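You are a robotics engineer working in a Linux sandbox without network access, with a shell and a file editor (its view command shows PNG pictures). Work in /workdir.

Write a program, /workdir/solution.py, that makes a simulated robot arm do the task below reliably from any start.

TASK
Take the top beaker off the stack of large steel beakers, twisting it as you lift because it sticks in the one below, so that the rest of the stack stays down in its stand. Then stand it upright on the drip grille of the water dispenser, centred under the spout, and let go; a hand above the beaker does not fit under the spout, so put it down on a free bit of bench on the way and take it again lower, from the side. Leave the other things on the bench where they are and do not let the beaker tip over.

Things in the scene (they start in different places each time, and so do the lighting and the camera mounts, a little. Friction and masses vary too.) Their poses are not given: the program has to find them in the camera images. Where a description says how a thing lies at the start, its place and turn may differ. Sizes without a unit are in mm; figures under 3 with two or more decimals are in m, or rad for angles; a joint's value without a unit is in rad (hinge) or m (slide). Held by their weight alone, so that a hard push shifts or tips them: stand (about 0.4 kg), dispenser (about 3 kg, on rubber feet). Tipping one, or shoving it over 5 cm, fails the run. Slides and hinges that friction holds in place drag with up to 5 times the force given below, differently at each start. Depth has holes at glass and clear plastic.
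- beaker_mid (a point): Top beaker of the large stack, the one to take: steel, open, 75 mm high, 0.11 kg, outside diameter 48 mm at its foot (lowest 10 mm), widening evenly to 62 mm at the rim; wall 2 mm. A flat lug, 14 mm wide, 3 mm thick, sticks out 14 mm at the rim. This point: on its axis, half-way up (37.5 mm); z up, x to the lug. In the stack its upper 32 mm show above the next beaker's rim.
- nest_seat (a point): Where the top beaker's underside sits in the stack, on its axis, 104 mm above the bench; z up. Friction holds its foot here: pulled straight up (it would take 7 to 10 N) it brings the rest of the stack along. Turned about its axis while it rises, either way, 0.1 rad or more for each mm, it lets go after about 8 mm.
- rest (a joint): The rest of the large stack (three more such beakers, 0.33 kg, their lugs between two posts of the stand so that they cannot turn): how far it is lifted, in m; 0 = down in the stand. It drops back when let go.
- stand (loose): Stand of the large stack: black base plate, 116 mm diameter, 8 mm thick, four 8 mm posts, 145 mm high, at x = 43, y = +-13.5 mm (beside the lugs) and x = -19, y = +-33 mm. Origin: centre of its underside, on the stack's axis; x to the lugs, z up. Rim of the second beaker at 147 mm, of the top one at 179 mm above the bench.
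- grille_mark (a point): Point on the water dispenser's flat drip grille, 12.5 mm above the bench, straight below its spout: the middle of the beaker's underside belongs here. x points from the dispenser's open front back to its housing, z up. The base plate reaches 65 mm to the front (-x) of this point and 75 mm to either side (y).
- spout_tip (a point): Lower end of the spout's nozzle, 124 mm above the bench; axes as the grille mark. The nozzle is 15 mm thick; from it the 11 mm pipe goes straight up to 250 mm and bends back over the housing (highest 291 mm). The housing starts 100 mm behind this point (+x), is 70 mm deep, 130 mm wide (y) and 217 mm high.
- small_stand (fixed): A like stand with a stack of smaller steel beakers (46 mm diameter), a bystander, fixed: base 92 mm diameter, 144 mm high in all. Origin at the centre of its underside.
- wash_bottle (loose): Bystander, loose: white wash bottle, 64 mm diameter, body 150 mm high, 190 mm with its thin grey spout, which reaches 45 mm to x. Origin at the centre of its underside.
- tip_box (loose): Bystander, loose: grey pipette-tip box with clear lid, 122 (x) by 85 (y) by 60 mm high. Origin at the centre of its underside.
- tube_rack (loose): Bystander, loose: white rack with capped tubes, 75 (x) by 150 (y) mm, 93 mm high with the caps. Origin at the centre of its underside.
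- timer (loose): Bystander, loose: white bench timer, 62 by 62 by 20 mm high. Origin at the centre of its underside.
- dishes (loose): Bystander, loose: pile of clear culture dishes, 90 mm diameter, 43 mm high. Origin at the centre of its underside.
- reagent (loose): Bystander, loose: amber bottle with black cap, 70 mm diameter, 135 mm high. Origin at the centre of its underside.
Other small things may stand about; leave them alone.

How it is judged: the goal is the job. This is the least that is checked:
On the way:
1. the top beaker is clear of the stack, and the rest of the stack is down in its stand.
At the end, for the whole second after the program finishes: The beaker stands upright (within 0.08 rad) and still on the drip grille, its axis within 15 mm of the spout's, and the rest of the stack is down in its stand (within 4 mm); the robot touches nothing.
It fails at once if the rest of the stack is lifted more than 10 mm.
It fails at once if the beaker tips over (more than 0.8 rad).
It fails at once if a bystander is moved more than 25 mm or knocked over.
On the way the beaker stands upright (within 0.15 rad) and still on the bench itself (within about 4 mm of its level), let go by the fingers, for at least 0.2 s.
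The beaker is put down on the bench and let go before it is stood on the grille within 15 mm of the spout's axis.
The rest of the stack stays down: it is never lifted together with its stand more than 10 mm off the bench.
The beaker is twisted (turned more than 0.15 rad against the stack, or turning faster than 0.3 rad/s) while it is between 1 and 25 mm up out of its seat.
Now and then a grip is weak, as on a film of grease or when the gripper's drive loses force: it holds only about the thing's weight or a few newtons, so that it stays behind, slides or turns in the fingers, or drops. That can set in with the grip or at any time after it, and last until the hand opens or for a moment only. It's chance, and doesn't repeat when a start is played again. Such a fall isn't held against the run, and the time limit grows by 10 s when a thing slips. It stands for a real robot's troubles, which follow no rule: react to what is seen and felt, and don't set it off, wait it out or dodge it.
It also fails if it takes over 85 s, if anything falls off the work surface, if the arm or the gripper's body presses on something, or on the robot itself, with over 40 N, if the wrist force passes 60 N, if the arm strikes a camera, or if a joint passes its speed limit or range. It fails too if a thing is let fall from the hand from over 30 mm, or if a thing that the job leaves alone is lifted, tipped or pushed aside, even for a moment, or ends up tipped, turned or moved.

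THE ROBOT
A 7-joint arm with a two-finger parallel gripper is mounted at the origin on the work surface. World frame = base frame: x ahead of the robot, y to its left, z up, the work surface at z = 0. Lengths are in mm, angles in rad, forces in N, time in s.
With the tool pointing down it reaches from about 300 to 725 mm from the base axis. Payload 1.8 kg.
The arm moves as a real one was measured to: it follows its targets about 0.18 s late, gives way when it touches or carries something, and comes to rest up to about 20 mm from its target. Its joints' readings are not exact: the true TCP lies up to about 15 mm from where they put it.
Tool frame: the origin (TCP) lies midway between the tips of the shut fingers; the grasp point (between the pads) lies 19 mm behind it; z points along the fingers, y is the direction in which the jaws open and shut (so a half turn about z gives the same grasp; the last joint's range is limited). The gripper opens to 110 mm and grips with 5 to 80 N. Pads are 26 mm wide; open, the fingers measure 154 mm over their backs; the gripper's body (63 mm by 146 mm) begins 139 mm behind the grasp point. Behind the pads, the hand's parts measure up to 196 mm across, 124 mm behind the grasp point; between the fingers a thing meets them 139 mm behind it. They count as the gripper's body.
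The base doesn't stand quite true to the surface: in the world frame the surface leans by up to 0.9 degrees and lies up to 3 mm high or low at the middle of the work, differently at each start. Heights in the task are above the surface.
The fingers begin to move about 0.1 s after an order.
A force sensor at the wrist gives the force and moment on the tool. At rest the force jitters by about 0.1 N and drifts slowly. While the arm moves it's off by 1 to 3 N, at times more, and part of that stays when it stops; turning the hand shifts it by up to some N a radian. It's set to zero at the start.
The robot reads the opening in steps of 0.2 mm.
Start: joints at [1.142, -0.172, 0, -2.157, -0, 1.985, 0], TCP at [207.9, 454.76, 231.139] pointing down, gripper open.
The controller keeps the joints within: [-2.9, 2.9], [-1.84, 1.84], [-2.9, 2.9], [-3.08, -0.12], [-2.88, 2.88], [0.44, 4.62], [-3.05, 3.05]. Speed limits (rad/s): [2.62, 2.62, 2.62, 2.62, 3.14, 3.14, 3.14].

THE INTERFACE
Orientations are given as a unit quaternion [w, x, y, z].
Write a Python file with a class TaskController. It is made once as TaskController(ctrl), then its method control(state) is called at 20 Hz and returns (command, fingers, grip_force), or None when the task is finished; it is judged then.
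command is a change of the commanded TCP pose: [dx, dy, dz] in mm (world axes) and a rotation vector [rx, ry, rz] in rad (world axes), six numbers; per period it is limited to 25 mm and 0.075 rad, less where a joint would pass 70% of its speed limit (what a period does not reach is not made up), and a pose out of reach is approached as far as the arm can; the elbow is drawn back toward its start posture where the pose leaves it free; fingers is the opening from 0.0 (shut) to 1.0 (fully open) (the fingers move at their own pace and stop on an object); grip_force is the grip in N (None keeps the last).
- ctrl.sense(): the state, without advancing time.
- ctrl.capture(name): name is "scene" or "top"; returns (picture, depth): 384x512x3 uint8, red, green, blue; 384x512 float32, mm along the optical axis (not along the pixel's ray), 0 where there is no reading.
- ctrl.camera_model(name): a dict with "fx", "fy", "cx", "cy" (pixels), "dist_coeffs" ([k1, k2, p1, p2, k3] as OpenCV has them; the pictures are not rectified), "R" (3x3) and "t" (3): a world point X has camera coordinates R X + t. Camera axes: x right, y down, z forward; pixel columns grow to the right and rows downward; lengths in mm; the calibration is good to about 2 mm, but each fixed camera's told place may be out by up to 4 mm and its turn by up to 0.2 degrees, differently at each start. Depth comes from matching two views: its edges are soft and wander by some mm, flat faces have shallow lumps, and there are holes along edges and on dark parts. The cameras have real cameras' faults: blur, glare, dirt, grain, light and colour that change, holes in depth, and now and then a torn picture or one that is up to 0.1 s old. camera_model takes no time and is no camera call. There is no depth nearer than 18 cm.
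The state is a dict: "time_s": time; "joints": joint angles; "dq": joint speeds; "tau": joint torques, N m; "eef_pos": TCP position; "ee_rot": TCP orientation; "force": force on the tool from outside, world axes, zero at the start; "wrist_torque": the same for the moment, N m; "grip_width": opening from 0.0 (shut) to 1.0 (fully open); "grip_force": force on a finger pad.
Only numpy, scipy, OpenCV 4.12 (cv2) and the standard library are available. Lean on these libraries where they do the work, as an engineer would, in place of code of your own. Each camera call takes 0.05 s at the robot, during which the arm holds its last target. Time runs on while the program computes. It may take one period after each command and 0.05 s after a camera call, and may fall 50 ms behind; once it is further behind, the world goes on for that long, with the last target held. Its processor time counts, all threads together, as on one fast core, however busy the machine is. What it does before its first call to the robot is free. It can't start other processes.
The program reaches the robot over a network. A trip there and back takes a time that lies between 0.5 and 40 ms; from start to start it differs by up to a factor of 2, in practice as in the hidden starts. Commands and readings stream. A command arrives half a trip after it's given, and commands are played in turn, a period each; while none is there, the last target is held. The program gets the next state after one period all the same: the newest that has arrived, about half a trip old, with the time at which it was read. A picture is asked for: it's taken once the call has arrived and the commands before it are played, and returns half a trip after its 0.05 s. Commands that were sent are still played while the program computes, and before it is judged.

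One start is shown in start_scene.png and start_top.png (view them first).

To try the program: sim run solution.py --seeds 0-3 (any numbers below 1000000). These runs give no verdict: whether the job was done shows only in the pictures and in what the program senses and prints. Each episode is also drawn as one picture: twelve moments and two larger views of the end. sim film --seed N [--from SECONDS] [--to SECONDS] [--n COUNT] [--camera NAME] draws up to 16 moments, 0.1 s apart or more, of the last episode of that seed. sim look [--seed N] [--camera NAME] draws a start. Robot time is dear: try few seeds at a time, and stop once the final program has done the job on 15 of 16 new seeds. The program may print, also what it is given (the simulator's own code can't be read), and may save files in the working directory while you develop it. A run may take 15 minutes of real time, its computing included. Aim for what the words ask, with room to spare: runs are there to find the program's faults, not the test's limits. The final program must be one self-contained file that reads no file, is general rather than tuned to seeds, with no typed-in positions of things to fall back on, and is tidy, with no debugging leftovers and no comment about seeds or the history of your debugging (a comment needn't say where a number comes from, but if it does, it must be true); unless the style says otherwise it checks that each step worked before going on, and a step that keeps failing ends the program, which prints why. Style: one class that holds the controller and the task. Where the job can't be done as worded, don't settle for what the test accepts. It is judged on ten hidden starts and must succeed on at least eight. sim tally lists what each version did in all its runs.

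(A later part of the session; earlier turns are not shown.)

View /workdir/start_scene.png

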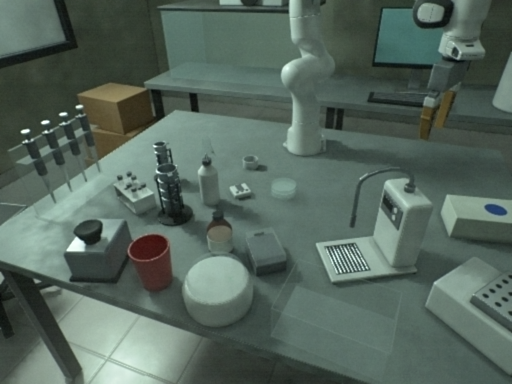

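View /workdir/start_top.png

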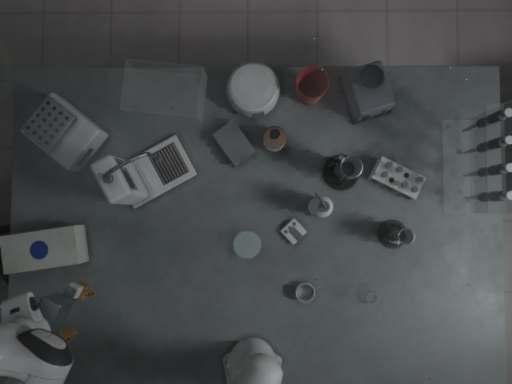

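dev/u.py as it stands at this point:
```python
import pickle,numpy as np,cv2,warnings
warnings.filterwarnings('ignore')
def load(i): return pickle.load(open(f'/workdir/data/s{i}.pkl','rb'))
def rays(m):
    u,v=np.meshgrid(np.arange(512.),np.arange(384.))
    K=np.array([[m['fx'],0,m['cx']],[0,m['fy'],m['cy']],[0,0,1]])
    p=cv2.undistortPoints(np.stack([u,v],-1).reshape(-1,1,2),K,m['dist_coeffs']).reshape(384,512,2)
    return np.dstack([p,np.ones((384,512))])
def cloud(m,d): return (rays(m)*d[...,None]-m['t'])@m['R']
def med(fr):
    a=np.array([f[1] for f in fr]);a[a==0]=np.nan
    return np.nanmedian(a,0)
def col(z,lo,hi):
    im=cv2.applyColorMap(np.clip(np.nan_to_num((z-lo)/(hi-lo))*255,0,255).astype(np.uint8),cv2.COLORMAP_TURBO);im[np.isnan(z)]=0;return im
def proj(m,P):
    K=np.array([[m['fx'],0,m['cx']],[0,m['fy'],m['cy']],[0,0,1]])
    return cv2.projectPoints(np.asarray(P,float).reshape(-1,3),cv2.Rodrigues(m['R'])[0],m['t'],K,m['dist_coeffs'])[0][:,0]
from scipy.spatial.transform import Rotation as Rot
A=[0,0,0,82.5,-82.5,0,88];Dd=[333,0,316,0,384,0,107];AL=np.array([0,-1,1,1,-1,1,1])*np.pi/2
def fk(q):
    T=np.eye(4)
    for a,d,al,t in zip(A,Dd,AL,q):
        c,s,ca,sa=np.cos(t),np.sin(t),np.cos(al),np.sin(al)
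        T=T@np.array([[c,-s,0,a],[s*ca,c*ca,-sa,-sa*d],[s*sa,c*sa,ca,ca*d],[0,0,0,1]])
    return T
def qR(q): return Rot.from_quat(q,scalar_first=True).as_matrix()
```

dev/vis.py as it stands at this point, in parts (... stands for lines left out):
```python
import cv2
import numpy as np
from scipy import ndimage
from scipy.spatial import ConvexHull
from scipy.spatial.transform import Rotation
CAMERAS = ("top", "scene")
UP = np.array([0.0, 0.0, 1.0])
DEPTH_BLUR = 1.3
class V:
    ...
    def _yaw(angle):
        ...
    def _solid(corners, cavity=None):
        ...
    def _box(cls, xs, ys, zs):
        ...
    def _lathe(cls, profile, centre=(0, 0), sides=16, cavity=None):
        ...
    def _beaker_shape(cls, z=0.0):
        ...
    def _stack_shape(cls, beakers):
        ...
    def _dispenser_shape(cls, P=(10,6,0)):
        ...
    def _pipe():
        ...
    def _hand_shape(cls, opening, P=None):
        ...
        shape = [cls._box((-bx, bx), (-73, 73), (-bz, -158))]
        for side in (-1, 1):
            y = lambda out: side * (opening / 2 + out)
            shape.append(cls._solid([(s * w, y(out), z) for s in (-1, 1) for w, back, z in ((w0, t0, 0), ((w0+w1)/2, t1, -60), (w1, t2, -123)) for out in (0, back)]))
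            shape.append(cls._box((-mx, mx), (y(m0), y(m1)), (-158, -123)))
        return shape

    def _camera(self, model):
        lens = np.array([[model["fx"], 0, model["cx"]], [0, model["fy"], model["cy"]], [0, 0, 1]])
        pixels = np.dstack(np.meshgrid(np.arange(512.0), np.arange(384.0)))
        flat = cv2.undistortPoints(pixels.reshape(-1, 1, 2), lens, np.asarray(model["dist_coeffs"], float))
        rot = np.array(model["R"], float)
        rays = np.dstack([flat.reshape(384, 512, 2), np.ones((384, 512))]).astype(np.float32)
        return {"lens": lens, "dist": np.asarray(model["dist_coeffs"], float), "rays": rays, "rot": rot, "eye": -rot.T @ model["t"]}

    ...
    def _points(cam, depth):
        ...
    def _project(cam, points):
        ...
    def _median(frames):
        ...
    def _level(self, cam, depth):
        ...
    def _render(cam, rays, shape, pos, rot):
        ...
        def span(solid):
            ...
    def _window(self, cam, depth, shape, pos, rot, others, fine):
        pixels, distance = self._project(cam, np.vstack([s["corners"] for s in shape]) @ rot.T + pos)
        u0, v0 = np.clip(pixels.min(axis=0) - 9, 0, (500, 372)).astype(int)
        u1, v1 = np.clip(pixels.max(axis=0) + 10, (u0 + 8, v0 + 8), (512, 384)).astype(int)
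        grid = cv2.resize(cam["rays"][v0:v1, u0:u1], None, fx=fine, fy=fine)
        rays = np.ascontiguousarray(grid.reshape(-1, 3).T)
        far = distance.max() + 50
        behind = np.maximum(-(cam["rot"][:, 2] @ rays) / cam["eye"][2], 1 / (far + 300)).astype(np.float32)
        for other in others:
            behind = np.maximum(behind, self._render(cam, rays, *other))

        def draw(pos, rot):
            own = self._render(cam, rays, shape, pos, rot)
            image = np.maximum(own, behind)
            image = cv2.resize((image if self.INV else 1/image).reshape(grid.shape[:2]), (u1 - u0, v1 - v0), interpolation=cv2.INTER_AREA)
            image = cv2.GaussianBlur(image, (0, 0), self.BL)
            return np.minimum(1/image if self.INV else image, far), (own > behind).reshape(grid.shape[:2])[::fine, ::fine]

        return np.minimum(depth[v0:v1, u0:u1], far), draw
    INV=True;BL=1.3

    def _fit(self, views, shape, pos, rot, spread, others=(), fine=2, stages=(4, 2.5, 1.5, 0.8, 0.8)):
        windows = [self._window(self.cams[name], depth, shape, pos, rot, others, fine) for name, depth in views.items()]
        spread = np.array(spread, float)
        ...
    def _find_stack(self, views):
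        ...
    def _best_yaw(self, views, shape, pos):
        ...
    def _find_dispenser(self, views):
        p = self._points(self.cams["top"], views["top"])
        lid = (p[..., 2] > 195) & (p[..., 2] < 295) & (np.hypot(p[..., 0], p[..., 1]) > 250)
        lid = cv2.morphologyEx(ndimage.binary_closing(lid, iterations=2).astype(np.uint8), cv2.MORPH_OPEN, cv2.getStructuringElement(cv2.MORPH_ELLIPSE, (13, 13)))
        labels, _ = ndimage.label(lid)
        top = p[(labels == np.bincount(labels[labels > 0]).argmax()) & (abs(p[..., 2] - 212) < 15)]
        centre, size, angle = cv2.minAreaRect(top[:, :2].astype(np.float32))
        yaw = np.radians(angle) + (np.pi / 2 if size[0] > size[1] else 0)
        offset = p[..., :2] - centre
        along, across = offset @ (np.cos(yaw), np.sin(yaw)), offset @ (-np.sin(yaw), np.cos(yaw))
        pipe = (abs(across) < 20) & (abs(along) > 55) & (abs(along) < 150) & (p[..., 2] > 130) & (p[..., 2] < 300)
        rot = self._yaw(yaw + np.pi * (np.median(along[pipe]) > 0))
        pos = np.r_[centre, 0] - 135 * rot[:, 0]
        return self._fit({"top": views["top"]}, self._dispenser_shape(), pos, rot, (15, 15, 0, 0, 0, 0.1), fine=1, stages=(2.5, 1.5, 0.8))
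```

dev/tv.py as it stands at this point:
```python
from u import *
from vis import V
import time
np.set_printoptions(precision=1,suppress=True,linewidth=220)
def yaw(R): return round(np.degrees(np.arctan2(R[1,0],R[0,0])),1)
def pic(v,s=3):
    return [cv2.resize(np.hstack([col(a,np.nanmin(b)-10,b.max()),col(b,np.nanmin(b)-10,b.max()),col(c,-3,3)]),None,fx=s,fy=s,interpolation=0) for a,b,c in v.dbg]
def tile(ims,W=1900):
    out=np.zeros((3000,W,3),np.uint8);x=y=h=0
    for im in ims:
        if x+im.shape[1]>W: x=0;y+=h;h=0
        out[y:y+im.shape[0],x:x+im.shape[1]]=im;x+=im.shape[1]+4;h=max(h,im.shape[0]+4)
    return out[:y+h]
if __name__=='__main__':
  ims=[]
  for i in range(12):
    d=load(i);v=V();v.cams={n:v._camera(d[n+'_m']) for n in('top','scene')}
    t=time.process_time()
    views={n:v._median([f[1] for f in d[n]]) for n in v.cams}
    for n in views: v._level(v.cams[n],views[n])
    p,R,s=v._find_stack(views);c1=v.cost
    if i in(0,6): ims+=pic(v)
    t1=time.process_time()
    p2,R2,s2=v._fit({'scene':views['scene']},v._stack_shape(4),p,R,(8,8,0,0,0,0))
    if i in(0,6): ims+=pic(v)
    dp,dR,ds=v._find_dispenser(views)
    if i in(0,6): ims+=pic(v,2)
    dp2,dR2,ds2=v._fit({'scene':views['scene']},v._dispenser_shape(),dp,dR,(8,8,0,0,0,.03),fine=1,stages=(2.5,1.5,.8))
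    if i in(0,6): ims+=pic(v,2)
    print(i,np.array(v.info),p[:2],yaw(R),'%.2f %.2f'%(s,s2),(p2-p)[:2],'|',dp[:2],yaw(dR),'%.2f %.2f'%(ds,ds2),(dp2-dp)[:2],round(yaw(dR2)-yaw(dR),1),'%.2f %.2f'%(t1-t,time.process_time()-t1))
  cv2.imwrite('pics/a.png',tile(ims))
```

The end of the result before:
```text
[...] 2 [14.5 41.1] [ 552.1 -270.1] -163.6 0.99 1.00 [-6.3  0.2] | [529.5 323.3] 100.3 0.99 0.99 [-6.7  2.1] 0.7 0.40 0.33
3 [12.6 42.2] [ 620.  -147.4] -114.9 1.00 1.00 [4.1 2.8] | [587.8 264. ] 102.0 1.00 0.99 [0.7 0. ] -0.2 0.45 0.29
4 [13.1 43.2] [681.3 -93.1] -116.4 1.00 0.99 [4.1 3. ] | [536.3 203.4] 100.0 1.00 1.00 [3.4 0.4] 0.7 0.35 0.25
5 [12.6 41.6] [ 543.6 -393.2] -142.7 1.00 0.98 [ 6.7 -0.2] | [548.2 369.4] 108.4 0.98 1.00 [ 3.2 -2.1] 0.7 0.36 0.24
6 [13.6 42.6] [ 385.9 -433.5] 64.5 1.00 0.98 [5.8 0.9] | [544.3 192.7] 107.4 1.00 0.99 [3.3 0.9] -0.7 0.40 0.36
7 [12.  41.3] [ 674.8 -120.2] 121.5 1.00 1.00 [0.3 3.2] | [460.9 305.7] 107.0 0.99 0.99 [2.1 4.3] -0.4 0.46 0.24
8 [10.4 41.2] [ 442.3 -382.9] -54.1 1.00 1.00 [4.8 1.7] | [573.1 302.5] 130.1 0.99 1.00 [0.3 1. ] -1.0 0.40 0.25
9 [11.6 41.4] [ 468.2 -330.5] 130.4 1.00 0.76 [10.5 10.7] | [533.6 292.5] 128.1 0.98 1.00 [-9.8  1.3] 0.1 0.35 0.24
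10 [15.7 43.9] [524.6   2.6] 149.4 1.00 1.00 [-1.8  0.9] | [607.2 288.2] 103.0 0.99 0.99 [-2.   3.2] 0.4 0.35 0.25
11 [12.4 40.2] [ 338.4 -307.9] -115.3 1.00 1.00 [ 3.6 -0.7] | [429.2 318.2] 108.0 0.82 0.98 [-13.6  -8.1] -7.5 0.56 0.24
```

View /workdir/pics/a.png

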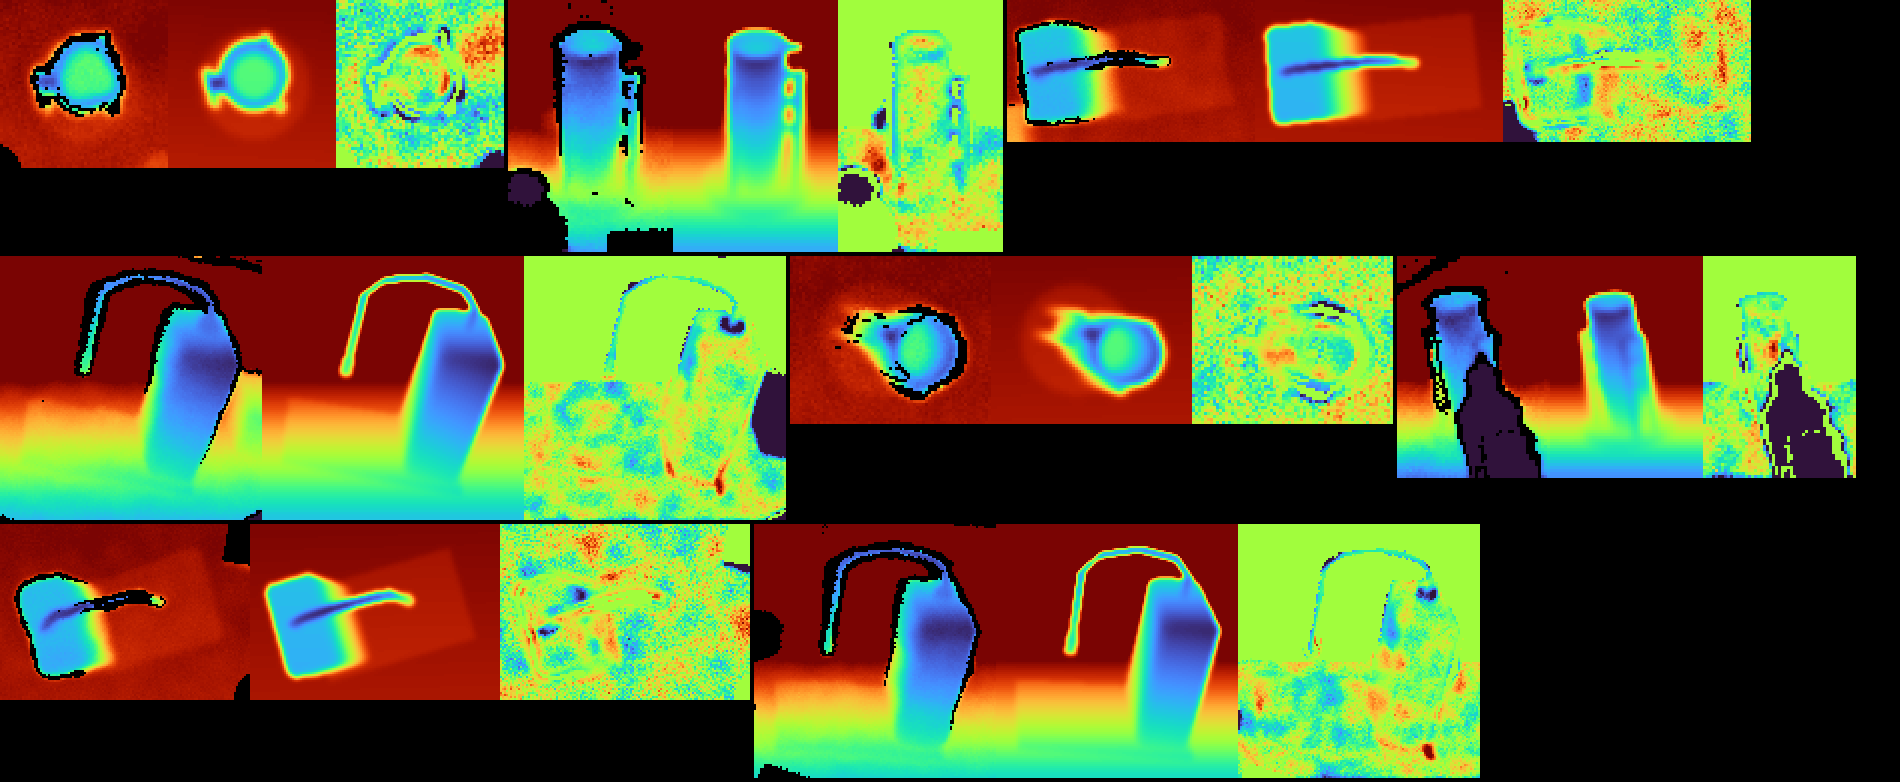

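```bash
cd /workdir; python3 - <<'E'
s=open('dev/vis.py').read()
a=s.index("        centre, size");b=s.index("        offset = p[")
s=s[:a]+'''        centre = top[:, :2].mean(axis=0)
        short = np.linalg.eigh(np.cov(top[:, :2].T))[1][:, 0]
        yaw = np.arctan2(short[1], short[0])
'''+s[b:]
s=s.replace("stages=(2.5, 1.5, 0.8))","stages=(4, 2.5, 1.5, 0.8))")
s=s.replace("        return np.minimum(depth[v0:v1, u0:u1], far), draw","""        seen = np.minimum(depth[v0:v1, u0:u1], far)
        in_front = seen < ndimage.minimum_filter(draw(pos, rot)[0], 15) - 35
        return np.where(ndimage.binary_dilation(in_front, iterations=3), np.nan, seen), draw""")
open('dev/vis.py','w').write(s)
E
export OMP_NUM_THREADS=1 OPENBLAS_NUM_THREADS=1; python3 dev/tv.py
cat > dev/th.py <<'E'
from tv import *
import vis
from scipy.optimize import minimize
S=[]
for pid,ks in((11278,(1,2,3,4,5,6,7,8)),(11279,(1,2,3,4,5,6))):
    log,M=pickle.load(open(f'data/e1_{pid}.pkl','rb'))
    v=V();v.cams={n:v._camera(M[n]) for n in M}
    st,sh=pickle.load(open(f'data/e1_{pid}_1.pkl','rb'))
    views={n:v._median([f[1] for f in sh[n]]) for n in v.cams}
    pl=np.mean([v._level(v.cams[n],views[n]) for n in views],0);W=Rot.from_rotvec([-pl[1],pl[0],0]).as_matrix()
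    dp,dR,_=v._find_dispenser(views);dp2,_,_=v._fit({'scene':views['scene']},v._dispenser_shape(),dp,dR,(8,8,0,0,0,.03),fine=1)
    v.cams['scene']['eye']-=dp2-dp
    for k in ks:
        st,sh=pickle.load(open(f'data/e1_{pid}_{k}.pkl','rb'))
        S.append((v,{n:v._median([f[1] for f in sh[n]]) for n in v.cams},W@(st['eef_pos']-[0,0,pl[2]]),W@qR(st['ee_rot']),st['grip_width']*110,k))
P=np.array((26,228,2,22,38,8,13,14,43,14.))
def fitall(P,show=False):
    out=[];ims=[]
    for v,views,p,R,w,k in S:
        if k<7: views={'scene':views['scene']}
        t=time.process_time()
        p2,R2,s=v._fit(views,v._hand_shape(w,P),p,R,(10,10,10,.012,.012,.012),fine=1,stages=(4,2,1,.8))
        out.append((p2,R2))
        if show: print(k,p2-p,Rot.from_matrix(R2@R.T).as_rotvec()*1000,'%.2f %.2f'%(s,time.process_time()-t));ims+=pic(v,2)
    if show: cv2.imwrite('pics/a.png',tile(ims))
    return out
def cost(P,W):
    c=0
    for (v,views,p,R,w,k),(p2,R2),ws in zip(S,poses,W):
        sh=v._hand_shape(w,P)
        for n,(seen,_) in ws.items():
            dr=v._window(v.cams[n],views[n],sh,p2,R2,(),1)
            seen,draw=dr;d=draw(p2,R2)[0];e=np.nan_to_num(seen-d);sg=np.hypot(4,cv2.GaussianBlur(np.hypot(*np.gradient(ndimage.median_filter(np.where(np.isnan(seen),d,seen),3))),(0,0),.8))
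            c+=np.log1p((e/sg)**2/2)[np.abs(d-ndimage.maximum_filter(d,9))+1e3*ndimage.binary_dilation(draw(p2,R2)[1],iterations=4)>500].sum()
    return c
from scipy import ndimage
poses=fitall(P,True)
for it in range(3):
    W=[{n:(0,0) for n in (views if k>=7 else ['scene'])} for v,views,p,R,w,k in S]
    for j in range(len(P)):
        cs=[cost(P+np.eye(len(P))[j]*h,W) for h in(-2,0,2)]
        den=cs[0]-2*cs[1]+cs[2]
        P[j]+=np.clip(-(cs[2]-cs[0])/den,-3,3) if den>0 else -2*np.sign(cs[2]-cs[0])
        P[2]=max(P[2],2.5)
    print(P,cs[1]);poses=fitall(P,it==2)
E
python3 dev/th.py
```

View /workdir/pics/a.png

```text
0 [17.3 43.4] [530.8 -28.8] 102.6 0.99 0.99 [-7.3 -2.7] | [492.2 317.4] 97.2 0.99 0.99 [-6.8 -2.3] 0.3 0.37 0.40
1 [15.1 42. ] [552.1 -94.3] -17.6 0.99 1.00 [ -2.9 -10.7] | [503.9 195.6] 134.5 0.98 1.00 [-1.3 -5.3] 1.2 0.34 0.25
2 [14.5 41.1] [ 552.1 -270.1] -163.6 0.99 1.00 [-6.5 -0.2] | [530.3 323.5] 100.7 0.99 0.99 [-7.5  1.9] 0.3 0.34 0.23
3 [12.6 42.2] [ 620.  -147.4] -114.9 1.00 1.00 [4.1 2.8] | [587.9 264. ] 102.1 1.00 0.99 [0.8 0.1] -0.3 0.41 0.25
4 [13.1 43.2] [681.3 -93.1] -116.4 1.00 0.99 [4.1 3. ] | [537.  203.6] 100.3 0.99 1.00 [2.6 0.2] 0.3 0.33 0.24
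5 [12.6 41.6] [ 543.6 -393.2] -142.7 1.00 0.98 [ 6.5 -0.1] | [548.3 369.6] 108.5 0.98 1.00 [ 3.2 -2.2] 0.7 0.35 0.24
6 [13.6 42.6] [ 385.9 -433.5] 64.5 1.00 0.98 [5.6 0.5] | [544.2 192.8] 107.3 1.00 0.99 [3.6 0.9] -0.5 0.41 0.38
7 [12.  41.3] [ 674.8 -120.2] 121.5 1.00 1.00 [0.3 3.2] | [461.4 305.8] 107.2 0.99 0.99 [1.9 4.3] -0.5 0.35 0.26
8 [10.4 41.2] [ 442.3 -382.9] -54.1 1.00 1.00 [4.  0.3] | [573.3 302.7] 130.2 0.99 1.00 [0.2 1. ] -1.1 0.35 0.24
9 [11.6 41.4] [ 468.2 -330.5] 130.4 1.00 1.00 [-5.1 -1.2] | [533.7 292.6] 128.2 0.98 1.00 [-9.5  1.4] 0.1 0.34 0.25
10 [15.7 43.9] [524.6   2.6] 149.4 1.00 1.00 [-2.  1.] | [607.8 288.5] 103.3 0.99 0.99 [-2.5  3. ] 0.1 0.34 0.25
11 [12.4 40.2] [ 338.4 -307.9] -115.3 1.00 1.00 [ 3.4 -0.8] | [407.  312.2] 98.5 0.99 1.00 [ 4.1 -2.2] 0.0 0.36 0.22
1 [ 1.3  1.8 -1. ] [ 1.5 -7.7  1.7] 0.98 0.04
2 [ 3.7  7.9 -0.2] [ 1.   0.2 -5.9] 1.00 0.05
3 [ 3.8 11.  -1.7] [ 12.    6.1 -10.1] 1.00 0.04
4 [ 4.7 11.  -0.3] [ 11.3   2.5 -16.1] 0.98 0.04
5 [ 3.3 10.5 -0.5] [ 8.8  9.2 -8.5] 1.00 0.04
6 [ 2.4  7.2 -1.4] [ 9.7 -4.8 -2.8] 0.99 0.05
7 [5.5 3.6 3.3] [ 12.1   8.3 -17.6] 0.99 0.10
8 [4.5 0.5 3.4] [ 14.6   0.2 -17. ] 1.00 0.09
1 [-9.5  5.  -4.1] [-5.5 -5.2  4.4] 0.98 0.04
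2 [-5.6  6.  -1.1] [-7.8  3.8  4.9] 1.00 0.05
3 [-3.5 11.4 -2.8] [11.2  1.  -5.7] 0.98 0.03
4 [-3.7 12.6 -0.1] [ 12.9   1.2 -15.8] 0.97 0.04
5 [-2.6 10.2 -1.2] [  0.8  -2.4 -11.3] 1.00 0.04
6 [-7.6  9.3 -2.6] [ 7.  -0.2  1.9] 0.98 0.04
[ 26.3 228.8   4.5  24.   41.   11.   16.   11.   41.3  14.8] 11895.496616309647
[ 26.6 229.2   7.5  26.   44.   13.7  15.7   9.7  41.3  14.8] 9037.520556943715
[ 26.9 229.1   9.5  28.   46.7  14.9  14.9   8.2  41.5  15. ] 8408.17518855452
1 [-4.2  1.1  0. ] [ 0.7 13.2  5.4] 0.99 0.07
2 [-0.2  8.  -0.8] [-0.5 13.4 -3.6] 1.00 0.07
3 [ 2.3  8.7 -1.4] [ 6.7 12.7 -5.8] 1.00 0.04
4 [ 3.2 10.3 -0.5] [13.2  9.5 -7.6] 0.99 0.04
5 [ 4.2  9.5 -0.9] [ 8.1  5.3 -3.5] 0.99 0.03
6 [-1.6  6.6 -0.5] [10.2  9.7 -2.8] 1.00 0.07
7 [3.2 1.  0.9] [ -0.8  12.5 -15.2] 0.96 0.12
8 [ 1.6 -1.3 -0.2] [ -0.6  12.  -12.7] 0.98 0.13
1 [-13.9   5.3  -3.1] [-2.   9.1 12. ] 0.99 0.07
2 [-8.8  6.9 -1.8] [-5.5 13.2  6.8] 0.99 0.07
3 [-3.9 10.9 -3.4] [10.2  1.5 -6.2] 0.99 0.05
4 [-4.2 12.5 -0.5] [13.7  3.3 -5.1] 0.97 0.06
5 [-4.3 11.  -0.9] [ 6.9  5.1 -3.9] 0.99 0.06
6 [-11.5   9.9  -2.3] [13.2 12.9  6.5] 0.99 0.07
```

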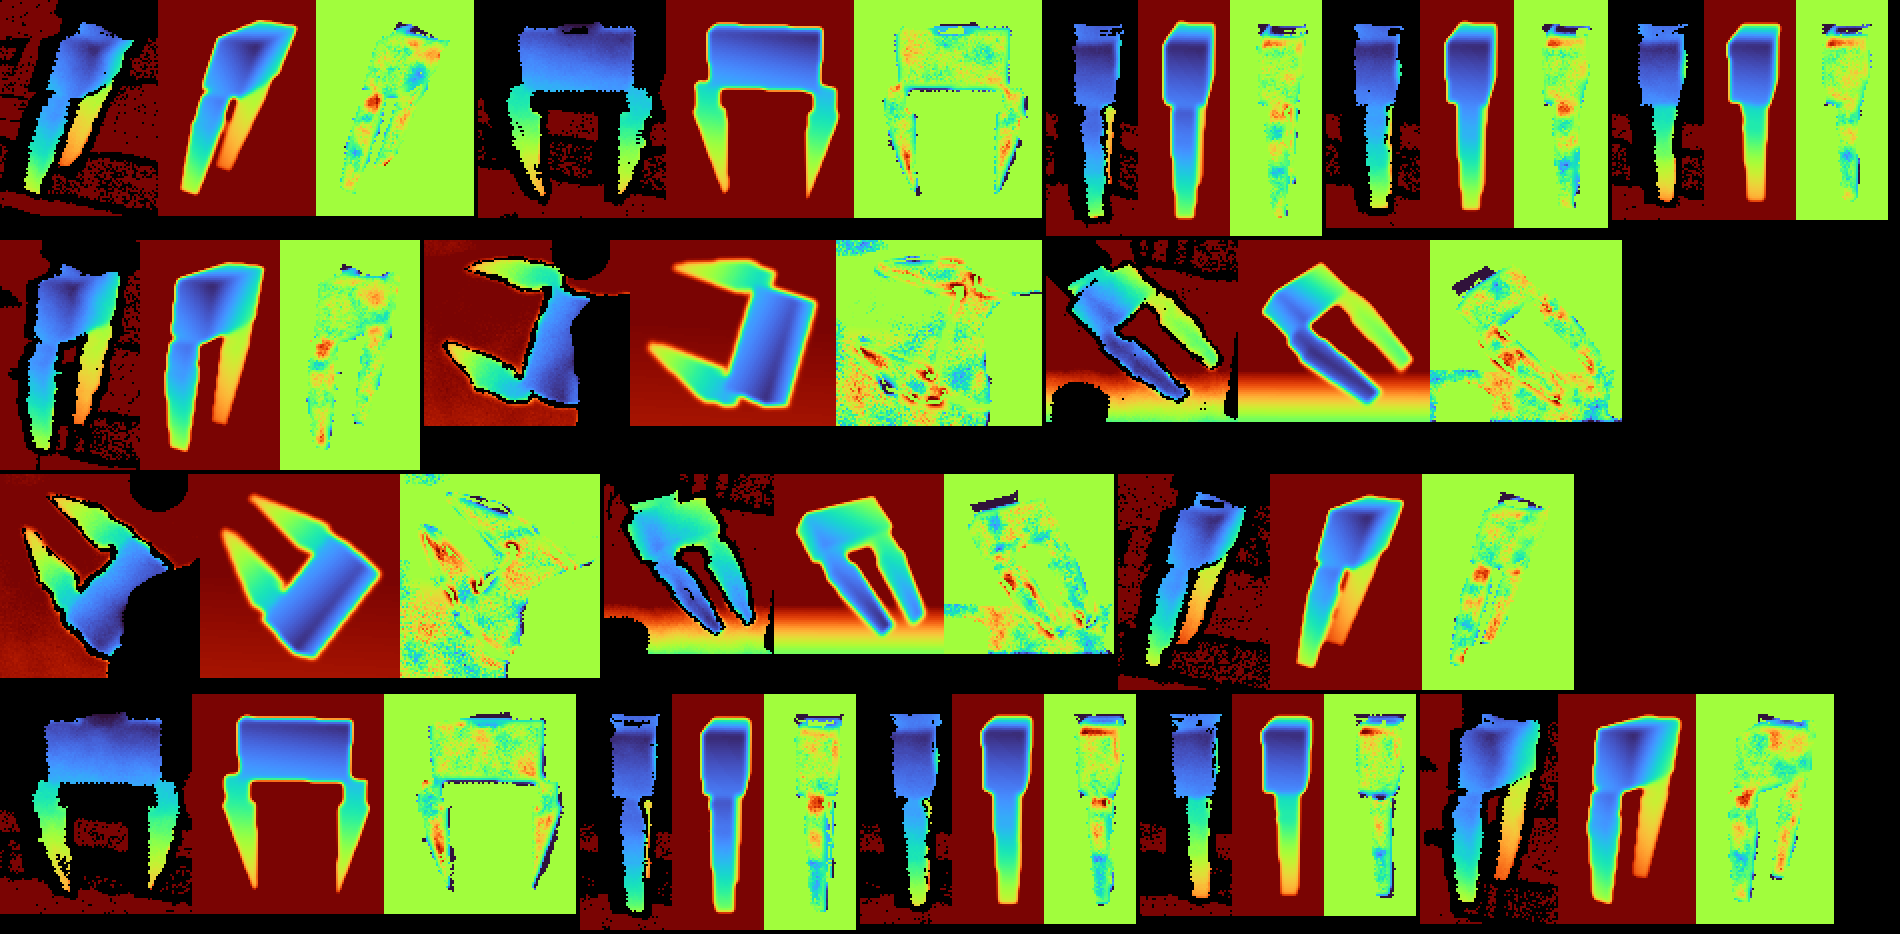

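```bash
cd /workdir; python3 - <<'E'
s=open('dev/vis.py').read()
a=s.index("        def draw(pos");b=s.index("        seen = np.minimum(depth[v0")
s=s[:a]+'''        blur = lambda image: cv2.GaussianBlur(image, (0, 0), self.BL)
        lit = ~ndimage.binary_opening(np.isnan(depth[v0:v1, u0:u1]), np.ones((self.OP, self.OP)))
        lit = lit.astype(np.float32) + 1e-3
        share = blur(lit)

        def draw(pos, rot):
            own = self._render(cam, rays, shape, pos, rot)
            image = cv2.resize(np.maximum(own, behind).reshape(grid.shape[:2]), (u1 - u0, v1 - v0), interpolation=cv2.INTER_AREA)
            return np.minimum(share / blur(image * lit), far), (own > behind).reshape(grid.shape[:2])[::fine, ::fine]

'''+s[b:]
s=s.replace("INV=True;","OP=4;")
a=s.index("        bx,bz");b=s.index("    def _camera")
s=s[:a]+'''        bx,bz,t0,t1,t2,w0,w1,m0,m1,mx,m2 = P if P is not None else (26,228,2,22,38,8,13,14,43,14,35)
        shape = [cls._box((-bx, bx), (-73, 73), (-bz, -158)), cls._lathe([(31.5, -228), (31.5, -241)])]
        for side in (-1, 1):
            y = lambda out: side * (opening / 2 + out)
            shape.append(cls._solid([(s * w, y(out), z) for s in (-1, 1) for w, back, z in ((w0, t0, 0), (w0+(w1-w0)*.65, t1, -80), (w1, t2, -123)) for out in (0, back)]))
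            shape.append(cls._box((-mx, mx), (y(m0), y(m1)), (-147, -123)))
            shape.append(cls._box((-10, 10), (y(m0), y(m2)), (-158, -147)))
        return shape

'''+s[b:]
open('dev/vis.py','w').write(s)
s=open('dev/th.py').read()
s=s.replace("(26,228,2,22,38,8,13,14,43,14.)","(26,228,3,31,38,8,13,14,43,14.,35)").replace("fine=1,stages=(4,2,1,.8)","fine=2,stages=(4,2,1,.8)").replace("R2,(),1)","R2,(),2)")
s=s.replace("e=np.nan_to_num(seen-d);","e=np.nan_to_num(seen-d);").replace("poses=fitall(P,True)","poses=fitall(P,True)")
open('dev/th.py','w').write(s)
E
export OMP_NUM_THREADS=1 OPENBLAS_NUM_THREADS=1; python3 dev/tv.py; python3 dev/th.py
```

View /workdir/pics/a.png

```text
0 [17.3 43.4] [530.8 -28.8] 102.6 0.99 0.99 [-7.3 -2.7] | [492.2 317.4] 97.2 0.99 0.99 [-6.6 -2.1] 0.3 0.65 0.65
1 [15.1 42. ] [552.2 -94.4] -17.9 0.99 1.00 [ -2.9 -10.6] | [503.9 195.6] 134.4 0.98 1.00 [-1.2 -5.1] 1.4 0.59 0.46
2 [14.5 41.1] [ 552.1 -270.1] -163.6 0.99 1.00 [-6.5 -0.3] | [530.4 323.5] 100.7 0.99 0.99 [-7.7  2. ] 0.3 0.62 0.46
3 [12.6 42.2] [ 620.  -147.3] -114.9 1.00 1.00 [4.1 2.8] | [587.8 263.9] 102.0 1.00 0.99 [0.9 0.1] -0.2 0.59 0.48
4 [13.1 43.2] [681.3 -93.1] -116.4 1.00 0.99 [4.1 3. ] | [536.7 203.4] 100.2 1.00 1.00 [3.1 0.4] 0.5 0.58 0.45
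5 [12.6 41.6] [ 543.6 -393.2] -142.7 1.00 0.98 [6.  0.8] | [548.  369.5] 108.3 0.98 1.00 [ 3.4 -2. ] 0.8 0.59 0.45
6 [13.6 42.6] [ 385.9 -433.5] 64.5 1.00 0.98 [5.6 0.5] | [544.4 192.8] 107.4 1.00 0.99 [3.5 0.9] -0.6 0.65 0.62
7 [12.  41.3] [ 674.8 -120.3] 121.6 1.00 1.00 [0.3 3.3] | [461.3 305.8] 107.2 0.99 0.99 [1.6 4.3] -0.7 0.57 0.43
8 [10.4 41.2] [ 442.3 -382.9] -54.1 1.00 0.98 [4.4 0.6] | [573.3 302.7] 130.2 0.99 1.00 [-0.3  0.7] -1.3 0.58 0.41
9 [11.6 41.4] [ 468.2 -330.5] 130.4 1.00 1.00 [-5.3 -1.4] | [533.7 292.6] 128.2 0.98 1.00 [-9.6  1.5] 0.1 0.55 0.40
10 [15.7 43.9] [524.6   2.6] 149.4 1.00 1.00 [-1.9  1. ] | [607.7 288.6] 103.4 0.99 0.99 [-2.3  3. ] 0.1 0.53 0.42
11 [12.4 40.2] [ 338.4 -307.9] -115.3 1.00 1.00 [ 3.5 -0.7] | [407.  312.2] 98.5 0.99 1.00 [ 4.1 -2. ] 0.0 0.59 0.40
1 [-0.3  0.5 -1.4] [-4.8  0.7  0.2] 0.99 0.22
2 [4.2 6.5 0.2] [-3.4 -0.9 -2.7] 1.00 0.28
3 [ 5.1  9.8 -1.7] [10.9  3.2 -6.3] 0.99 0.16
4 [ 6.   9.6 -1.1] [ 7.8 -0.4 -5.1] 0.99 0.14
5 [ 6.3  9.3 -1.8] [ 6.6 -1.6  0.8] 0.99 0.15
6 [ 2.4  6.9 -1.3] [  8.3  -3.9 -11.7] 0.99 0.20
7 [5.8 3.4 4.1] [ 14.7   7.6 -21.9] 0.99 0.41
8 [4.7 1.4 2.4] [ 12.    0.9 -15. ] 0.99 0.35
1 [-11.4   1.8  -4.4] [-16.3  -0.5   3.6] 0.98 0.16
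2 [-5.7  5.4 -2.6] [-8.5  0.1  3.5] 1.00 0.21
3 [-5.   9.  -3.2] [ 8.   6.9 -3.3] 1.00 0.14
4 [-2.8 11.1 -3. ] [11.9 -3.4 -8.4] 0.99 0.13
5 [-3.1 10.3 -2.3] [ 8.3 -2.7 -8.6] 0.99 0.16
6 [-8.2  8.6 -3.5] [ 8.3 -2.1  8.7] 0.98 0.22
[ 25.9 228.7   6.   34.   41.   11.   15.4  11.   42.9  15.   35.5] 10990.567885417398
[ 25.9 228.9   9.   37.   41.6  13.8  14.1   9.2  43.1  15.3  35.6] 8772.169950874462
[ 25.9 228.7   9.5  38.6  42.4  14.5  14.2   7.8  43.4  15.3  36.1] 8667.375331155816
1 [-5.4  1.5  0. ] [ 0.3 21.2  8.1] 0.99 0.15
2 [0.3 6.6 0.2] [-4.9 16.  -3.5] 0.99 0.19
3 [ 2.3  6.7 -0.5] [-1.4 15.1  2.1] 1.00 0.10
4 [ 1.1  7.6 -0.1] [ 0.5 21.8  3.6] 0.99 0.10
5 [ 2.9  8.2 -0.7] [ 2.6 12.6  0. ] 0.99 0.09
6 [-2.5  4.9 -0.2] [-1.8 16.1 -1.3] 0.99 0.15
7 [2.8 0.7 1.3] [ -5.2  12.2 -13.1] 0.97 0.33
8 [ 1.7 -1.4 -0. ] [ -5.3  12.5 -12.1] 0.97 0.30
1 [-16.7   5.2  -2.9] [-0.6 20.3 17. ] 0.98 0.14
2 [-9.1  4.6 -2.5] [-13.6  16.    8.1] 0.99 0.19
3 [-6.7  9.1 -3. ] [ 9.7 13.3  0.5] 1.00 0.11
4 [-5.8  9.1 -2.5] [4.  8.2 2.3] 0.99 0.11
5 [-6.6  9.  -1.8] [ 2.5 11.8 -5.2] 0.99 0.10
6 [-13.8   7.3  -2.7] [ 0.2 19.5 15.5] 0.99 0.14
```

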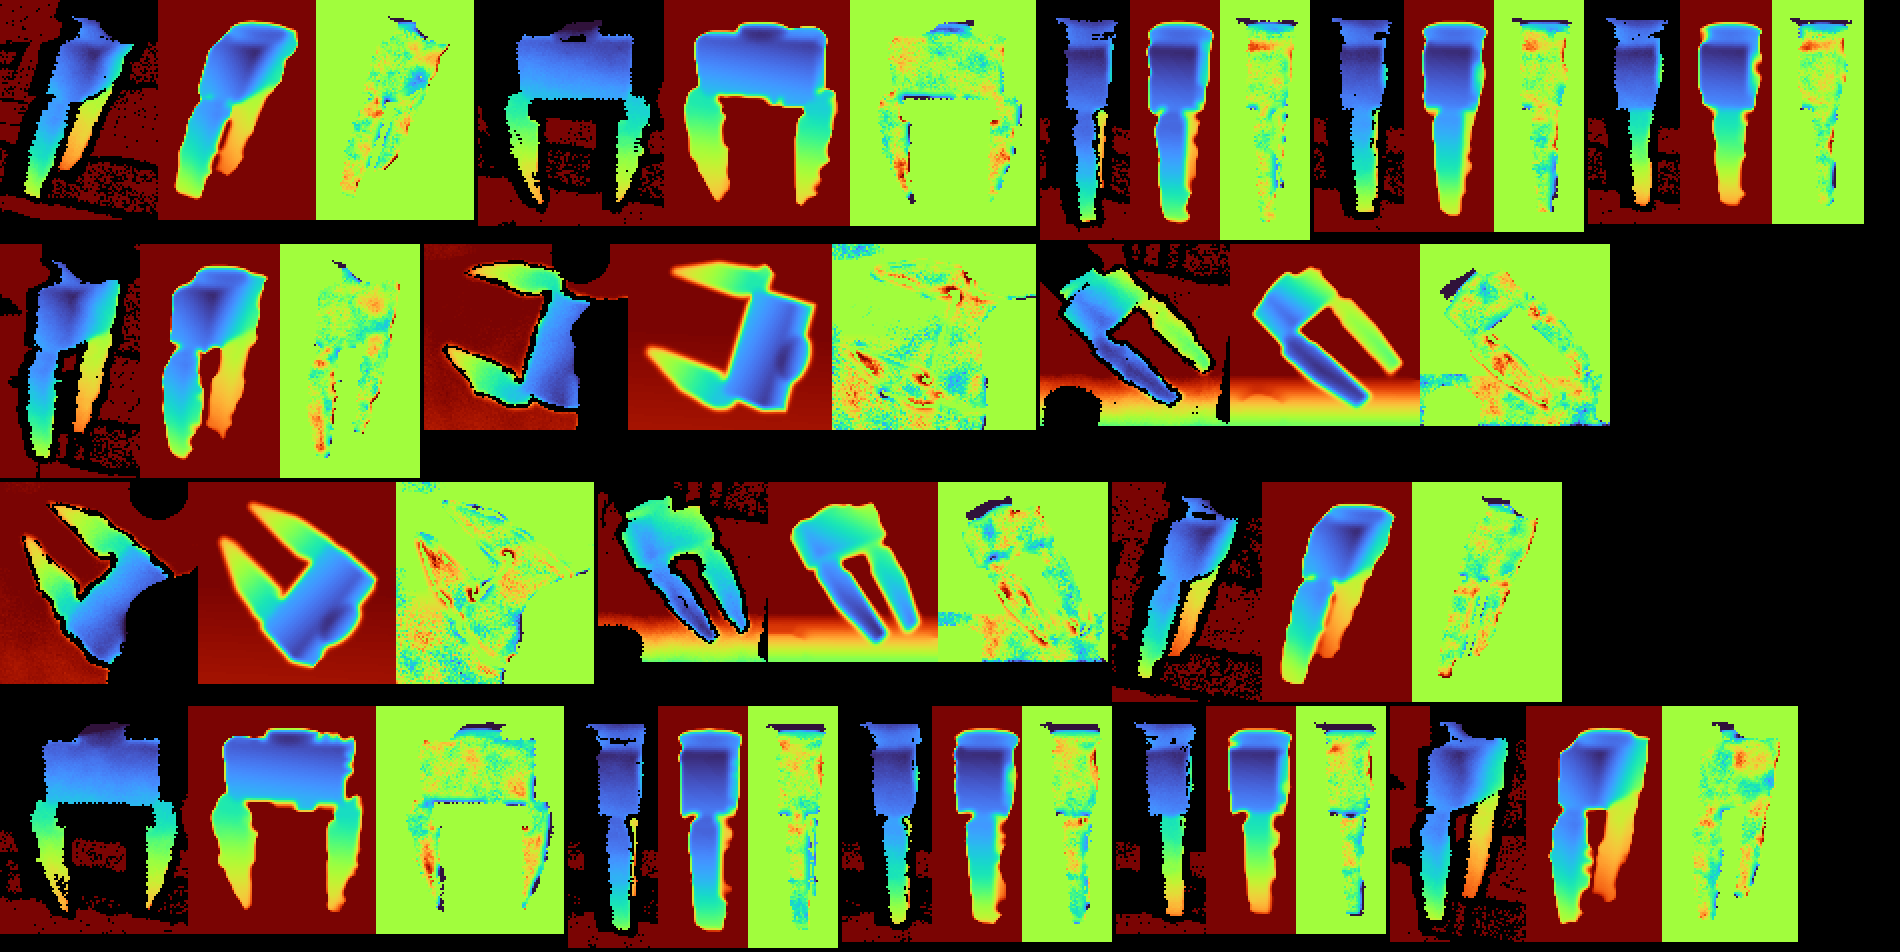

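```bash
cd /workdir; cat > dev/kin.py <<'E'
from u import *
np.set_printoptions(precision=2,suppress=True,linewidth=220)
def frames(q):
    T=np.eye(4);out=[]
    for j,(a,d,al) in enumerate(zip(A,Dd,AL)):
        c,s,ca,sa=np.cos(q[:,j]),np.sin(q[:,j]),np.cos(al),np.sin(al)
        L=np.zeros((len(q),4,4));L[:,0,0]=c;L[:,0,1]=-s;L[:,1,0]=s*ca;L[:,1,1]=c*ca;L[:,2,0]=s*sa;L[:,2,1]=c*sa
        if j==6:d+=241.3
        L[:,:,2:]=[[0,a],[-sa,-sa*d],[ca,ca*d],[0,1]]
        T=T@L;out.append(T)
    return np.stack(out,1)
def ori(h,p):
    z=np.array([np.cos(h)*np.cos(p),np.sin(h)*np.cos(p),-np.sin(p)]);y=np.array([np.sin(h),-np.cos(h),0])
    return np.column_stack([np.cross(y,z),y,z])
def ik(p,R,q):
    q=np.array([q],float)
    for i in range(40):
        F=frames(q);t=F[:,6,:3,3];Z=F[:,:,:3,2]
        J=np.concatenate([np.cross(Z,t[:,None]-F[:,:,:3,3])/400,Z],2).transpose(0,2,1);J[:,:,2]=0
        e=np.c_[(p-t)/400,Rot.from_matrix(R@F[:,6,:3,:3].transpose(0,2,1)).as_rotvec()]
        dq=(J.transpose(0,2,1)@np.linalg.solve(J@J.transpose(0,2,1)+1e-3*np.eye(6),e[...,None]))[...,0]
        q+=dq*min(1,.4/abs(dq).max())
    return q[0],abs(e).max(),F[0,4,:3,3]
if __name__=='__main__':
 for pit in(35,42):
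  for r in(420,470,520,580,660):
    for dl in(0,20,40,60,80,100):
        R=ori(np.radians(dl),np.radians(pit));p=np.array([r,0,35.])+19*R[:,2];o=''
        for q in([-.6,.2,0,-2.4,1.5,2.2,-2.2],[-.2,.2,0,-2.6,-.4,3.8,0]):
            q,e,w=ik(p,R,q);o+='  %s w=%d,%d'%(q,np.hypot(*w[:2]),w[2]) if e<1e-2 else ' '*50
        print(pit,r,dl,o)
E
python3 dev/kin.py
```

```text
35 420 0   [ 0.   -0.12  0.   -3.06  3.14  2.38 -3.14] w=200,295  [ 0.    0.78  0.   -3.05  0.    4.79  0.  ] w=99,151
35 420 20   [-0.29 -0.08  0.   -3.01  2.4   2.34 -2.97] w=217,294  [-0.58  0.67  0.   -3.02 -0.74  4.47 -0.44] w=132,158
35 420 40   [-0.48  0.03  0.   -2.87  1.78  2.25 -2.85] w=264,292  [-0.86  0.6   0.   -2.75 -1.41  4.12 -0.25] w=248,154
35 420 60   [-0.56  0.17  0.   -2.66  1.32  2.14 -2.77] w=331,290  [-0.81  0.69  0.   -2.34 -1.93  4.14  0.13] w=391,152
35 420 80   [-0.55  0.32  0.   -2.41  0.98  1.99 -2.72] w=406,289  [-0.68  0.84  0.   -1.93 -2.25  4.31  0.36] w=506,156
35 420 100   [-0.49  0.46  0.   -2.15  0.73  1.81 -2.72] w=480,289  [-0.54  1.01  0.   -1.53 -2.46  4.54  0.45] w=595,158
35 470 0   [ 0.   -0.01  0.   -2.91  3.14  2.42 -3.14] w=250,295  [ 0.    0.67  0.   -2.97  0.    4.6   0.  ] w=149,151
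35 470 20   [-0.23  0.02  0.   -2.87  2.44  2.38 -2.95] w=264,294  [-0.48  0.62  0.   -2.91 -0.69  4.38 -0.3 ] w=183,154
35 470 40   [-0.4   0.12  0.   -2.74  1.83  2.28 -2.8 ] w=305,291  [-0.74  0.62  0.   -2.62 -1.37  4.12 -0.12] w=294,152
35 470 60   [-0.49  0.25  0.   -2.53  1.35  2.15 -2.71] w=370,289  [-0.72  0.74  0.   -2.19 -1.9   4.16  0.25] w=437,154
35 470 80   [-0.5   0.4   0.   -2.28  1.    1.97 -2.66] w=445,287  [-0.61  0.92  0.   -1.74 -2.23  4.36  0.47] w=554,159
35 470 100   [-0.45  0.56  0.   -1.99  0.74  1.77 -2.66] w=521,287  [-0.48  1.15  0.   -1.24 -2.43  4.64  0.57] w=644,163
35 520 0   [ 0.    0.09  0.   -2.76  3.14  2.47 -3.14] w=300,295  [ 0.    0.62  0.   -2.86  0.    4.45  0.  ] w=199,151
35 520 20   [-0.18  0.12  0.   -2.72  2.45  2.43 -2.91] w=311,294  [-0.41  0.61  0.   -2.78 -0.67  4.29 -0.19] w=234,153
35 520 40   [-0.34  0.2   0.   -2.61  1.85  2.31 -2.75] w=347,290  [-0.64  0.65  0.   -2.48 -1.35  4.1   0.02] w=344,151
35 520 60   [-0.44  0.33  0.   -2.4   1.37  2.16 -2.64] w=409,287  [-0.64  0.8   0.   -2.01 -1.9   4.17  0.38] w=486,157
35 520 80   [-0.46  0.48  0.   -2.13  1.01  1.96 -2.59] w=485,285  [-0.55  1.02  0.   -1.5  -2.22  4.42  0.6 ] w=604,164
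35 520 100   [-0.42  0.66  0.   -1.81  0.76  1.73 -2.59] w=563,285  [-0.43  1.43  0.   -0.66 -2.39  4.83  0.8 ] w=697,173
35 580 0   [ 0.    0.21  0.   -2.57  3.14  2.55 -3.14] w=360,295  [ 0.    0.61  0.   -2.71  0.    4.29  0.  ] w=259,151
35 580 20   [-0.14  0.23  0.   -2.54  2.45  2.49 -2.86] w=367,293  [-0.36  0.62  0.   -2.62 -0.67  4.18 -0.07] w=295,151
35 580 40   [-0.29  0.3   0.   -2.44  1.85  2.35 -2.67] w=398,288  [-0.56  0.71  0.   -2.28 -1.37  4.06  0.19] w=408,153
35 580 60   [-0.39  0.43  0.   -2.23  1.37  2.17 -2.55] w=457,283  [-0.56  0.9   0.   -1.76 -1.92  4.2   0.56] w=549,162
35 580 80   [-0.42  0.6   0.   -1.93  1.02  1.93 -2.5 ] w=534,281  [-0.48  1.21  0.   -1.08 -2.22  4.52  0.81] w=666,174
35 580 100   [-0.39  0.8   0.   -1.55  0.77  1.66 -2.5 ] w=614,281                                                  
35 660 0   [ 0.    0.37  0.   -2.3   3.14  2.66 -3.14] w=440,295  [ 0.    0.65  0.   -2.49  0.    4.1   0.  ] w=339,151
35 660 20   [-0.1   0.38  0.   -2.29  2.41  2.58 -2.76] w=441,290  [-0.31  0.68  0.   -2.37 -0.7   4.03  0.07] w=379,151
35 660 40   [-0.24  0.45  0.   -2.2   1.8   2.4  -2.54] w=466,283  [-0.48  0.82  0.   -1.96 -1.45  4.01  0.44] w=499,158
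35 660 60   [-0.33  0.58  0.   -1.98  1.34  2.17 -2.42] w=523,278  [-0.48  1.09  0.   -1.31 -1.99  4.25  0.85] w=638,176
35 660 80   [-0.37  0.77  0.   -1.63  1.01  1.89 -2.37] w=600,275                                                  
35 660 100   [-0.36  1.06  0.   -1.09  0.78  1.53 -2.34] w=682,273                                                  
42 420 0   [ 0.   -0.15  0.   -2.97  3.14  2.63 -3.14] w=234,320  [ 0.    0.52  0.   -3.12  0.    4.48  0.  ] w=116,189
42 420 20   [-0.17 -0.13  0.   -2.96  2.4   2.56 -2.85] w=238,318  [-0.54  0.45  0.   -3.06 -0.7   4.24 -0.32] w=149,193
42 420 40   [-0.36 -0.05  0.   -2.87  1.77  2.42 -2.71] w=267,314  [-0.8   0.46  0.   -2.78 -1.42  3.99 -0.12] w=259,190
42 420 60   [-0.47  0.08  0.   -2.69  1.3   2.26 -2.65] w=322,313  [-0.76  0.58  0.   -2.37 -1.96  4.04  0.24] w=395,191
42 420 80   [-0.49  0.22  0.   -2.47  0.96  2.1  -2.64] w=390,312  [-0.64  0.73  0.   -1.99 -2.28  4.22  0.42] w=503,195
42 420 100   [-0.44  0.36  0.   -2.24  0.7   1.93 -2.67] w=458,313  [-0.51  0.9   0.   -1.63 -2.5   4.43  0.48] w=585,197
42 470 0   [ 0.   -0.03  0.   -2.82  3.14  2.66 -3.14] w=284,320  [ 0.    0.46  0.   -3.02  0.    4.31  0.  ] w=166,189
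42 470 20   [-0.14 -0.02  0.   -2.81  2.41  2.59 -2.83] w=286,317  [-0.45  0.44  0.   -2.94 -0.68  4.15 -0.2 ] w=199,191
42 470 40   [-0.3   0.05  0.   -2.73  1.79  2.45 -2.66] w=310,313  [-0.69  0.49  0.   -2.64 -1.4   3.98  0.02] w=308,189
42 470 60   [-0.41  0.17  0.   -2.56  1.32  2.27 -2.6 ] w=363,311  [-0.67  0.64  0.   -2.21 -1.95  4.06  0.37] w=443,194
42 470 80   [-0.44  0.31  0.   -2.33  0.97  2.09 -2.58] w=431,310  [-0.57  0.82  0.   -1.8  -2.28  4.26  0.54] w=551,199
42 470 100   [-0.41  0.46  0.   -2.07  0.71  1.89 -2.61] w=501,311  [-0.46  1.03  0.   -1.37 -2.48  4.52  0.59] w=634,201
42 520 0   [ 0.    0.08  0.   -2.66  3.14  2.71 -3.14] w=334,320  [ 0.    0.45  0.   -2.89  0.    4.18  0.  ] w=216,189
42 520 20   [-0.11  0.09  0.   -2.66  2.4   2.63 -2.79] w=333,316  [-0.39  0.45  0.   -2.8  -0.68  4.07 -0.1 ] w=251,190
42 520 40   [-0.26  0.15  0.   -2.59  1.79  2.47 -2.6 ] w=354,311  [-0.61  0.54  0.   -2.48 -1.41  3.95  0.16] w=361,190
42 520 60   [-0.37  0.26  0.   -2.42  1.32  2.28 -2.53] w=404,308  [-0.6   0.71  0.   -2.03 -1.97  4.08  0.51] w=494,198
42 520 80   [-0.4   0.4   0.   -2.18  0.97  2.07 -2.52] w=472,308  [-0.51  0.92  0.   -1.56 -2.28  4.32  0.67] w=601,204
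42 520 100   [-0.38  0.56  0.   -1.9   0.72  1.85 -2.55] w=544,309  [-0.41  1.22  0.   -0.97 -2.47  4.66  0.75] w=685,207
42 580 0   [ 0.    0.21  0.   -2.46  3.14  2.78 -3.14] w=394,320  [ 0.    0.47  0.   -2.73  0.    4.04  0.  ] w=276,189
42 580 20   [-0.08  0.21  0.   -2.48  2.37  2.68 -2.72] w=389,314  [-0.34  0.49  0.   -2.63 -0.71  3.96  0.02] w=313,189
42 580 40   [-0.22  0.26  0.   -2.42  1.76  2.5  -2.52] w=405,308  [-0.53  0.61  0.   -2.27 -1.47  3.92  0.35] w=428,193
42 580 60   [-0.32  0.37  0.   -2.25  1.3   2.28 -2.44] w=454,305  [-0.52  0.82  0.   -1.77 -2.01  4.11  0.69] w=558,204
42 580 80   [-0.37  0.52  0.   -1.98  0.96  2.04 -2.43] w=523,304  [-0.45  1.1   0.   -1.18 -2.3   4.42  0.86] w=663,212
42 580 100   [-0.35  0.7   0.   -1.65  0.72  1.78 -2.47] w=596,306                                                  
42 660 0   [ 0.    0.38  0.   -2.18  3.14  2.89 -3.14] w=474,320  [ 0.    0.54  0.   -2.5  -0.    3.87  0.  ] w=356,189
42 660 20   [-0.05  0.37  0.   -2.22  2.27  2.76 -2.58] w=461,310  [-0.3   0.58  0.   -2.36 -0.79  3.83  0.19] w=399,191
42 660 40   [-0.18  0.42  0.   -2.18  1.68  2.53 -2.38] w=473,302  [-0.45  0.75  0.   -1.92 -1.62  3.89  0.66] w=523,203
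42 660 60   [-0.28  0.53  0.   -1.99  1.24  2.28 -2.31] w=521,299  [-0.44  1.03  0.   -1.31 -2.11  4.18  0.99] w=647,219
42 660 80   [-0.33  0.7   0.   -1.68  0.93  1.99 -2.3 ] w=591,298                                                  
42 660 100   [-0.32  0.95  0.   -1.23  0.71  1.66 -2.33] w=667,300
```

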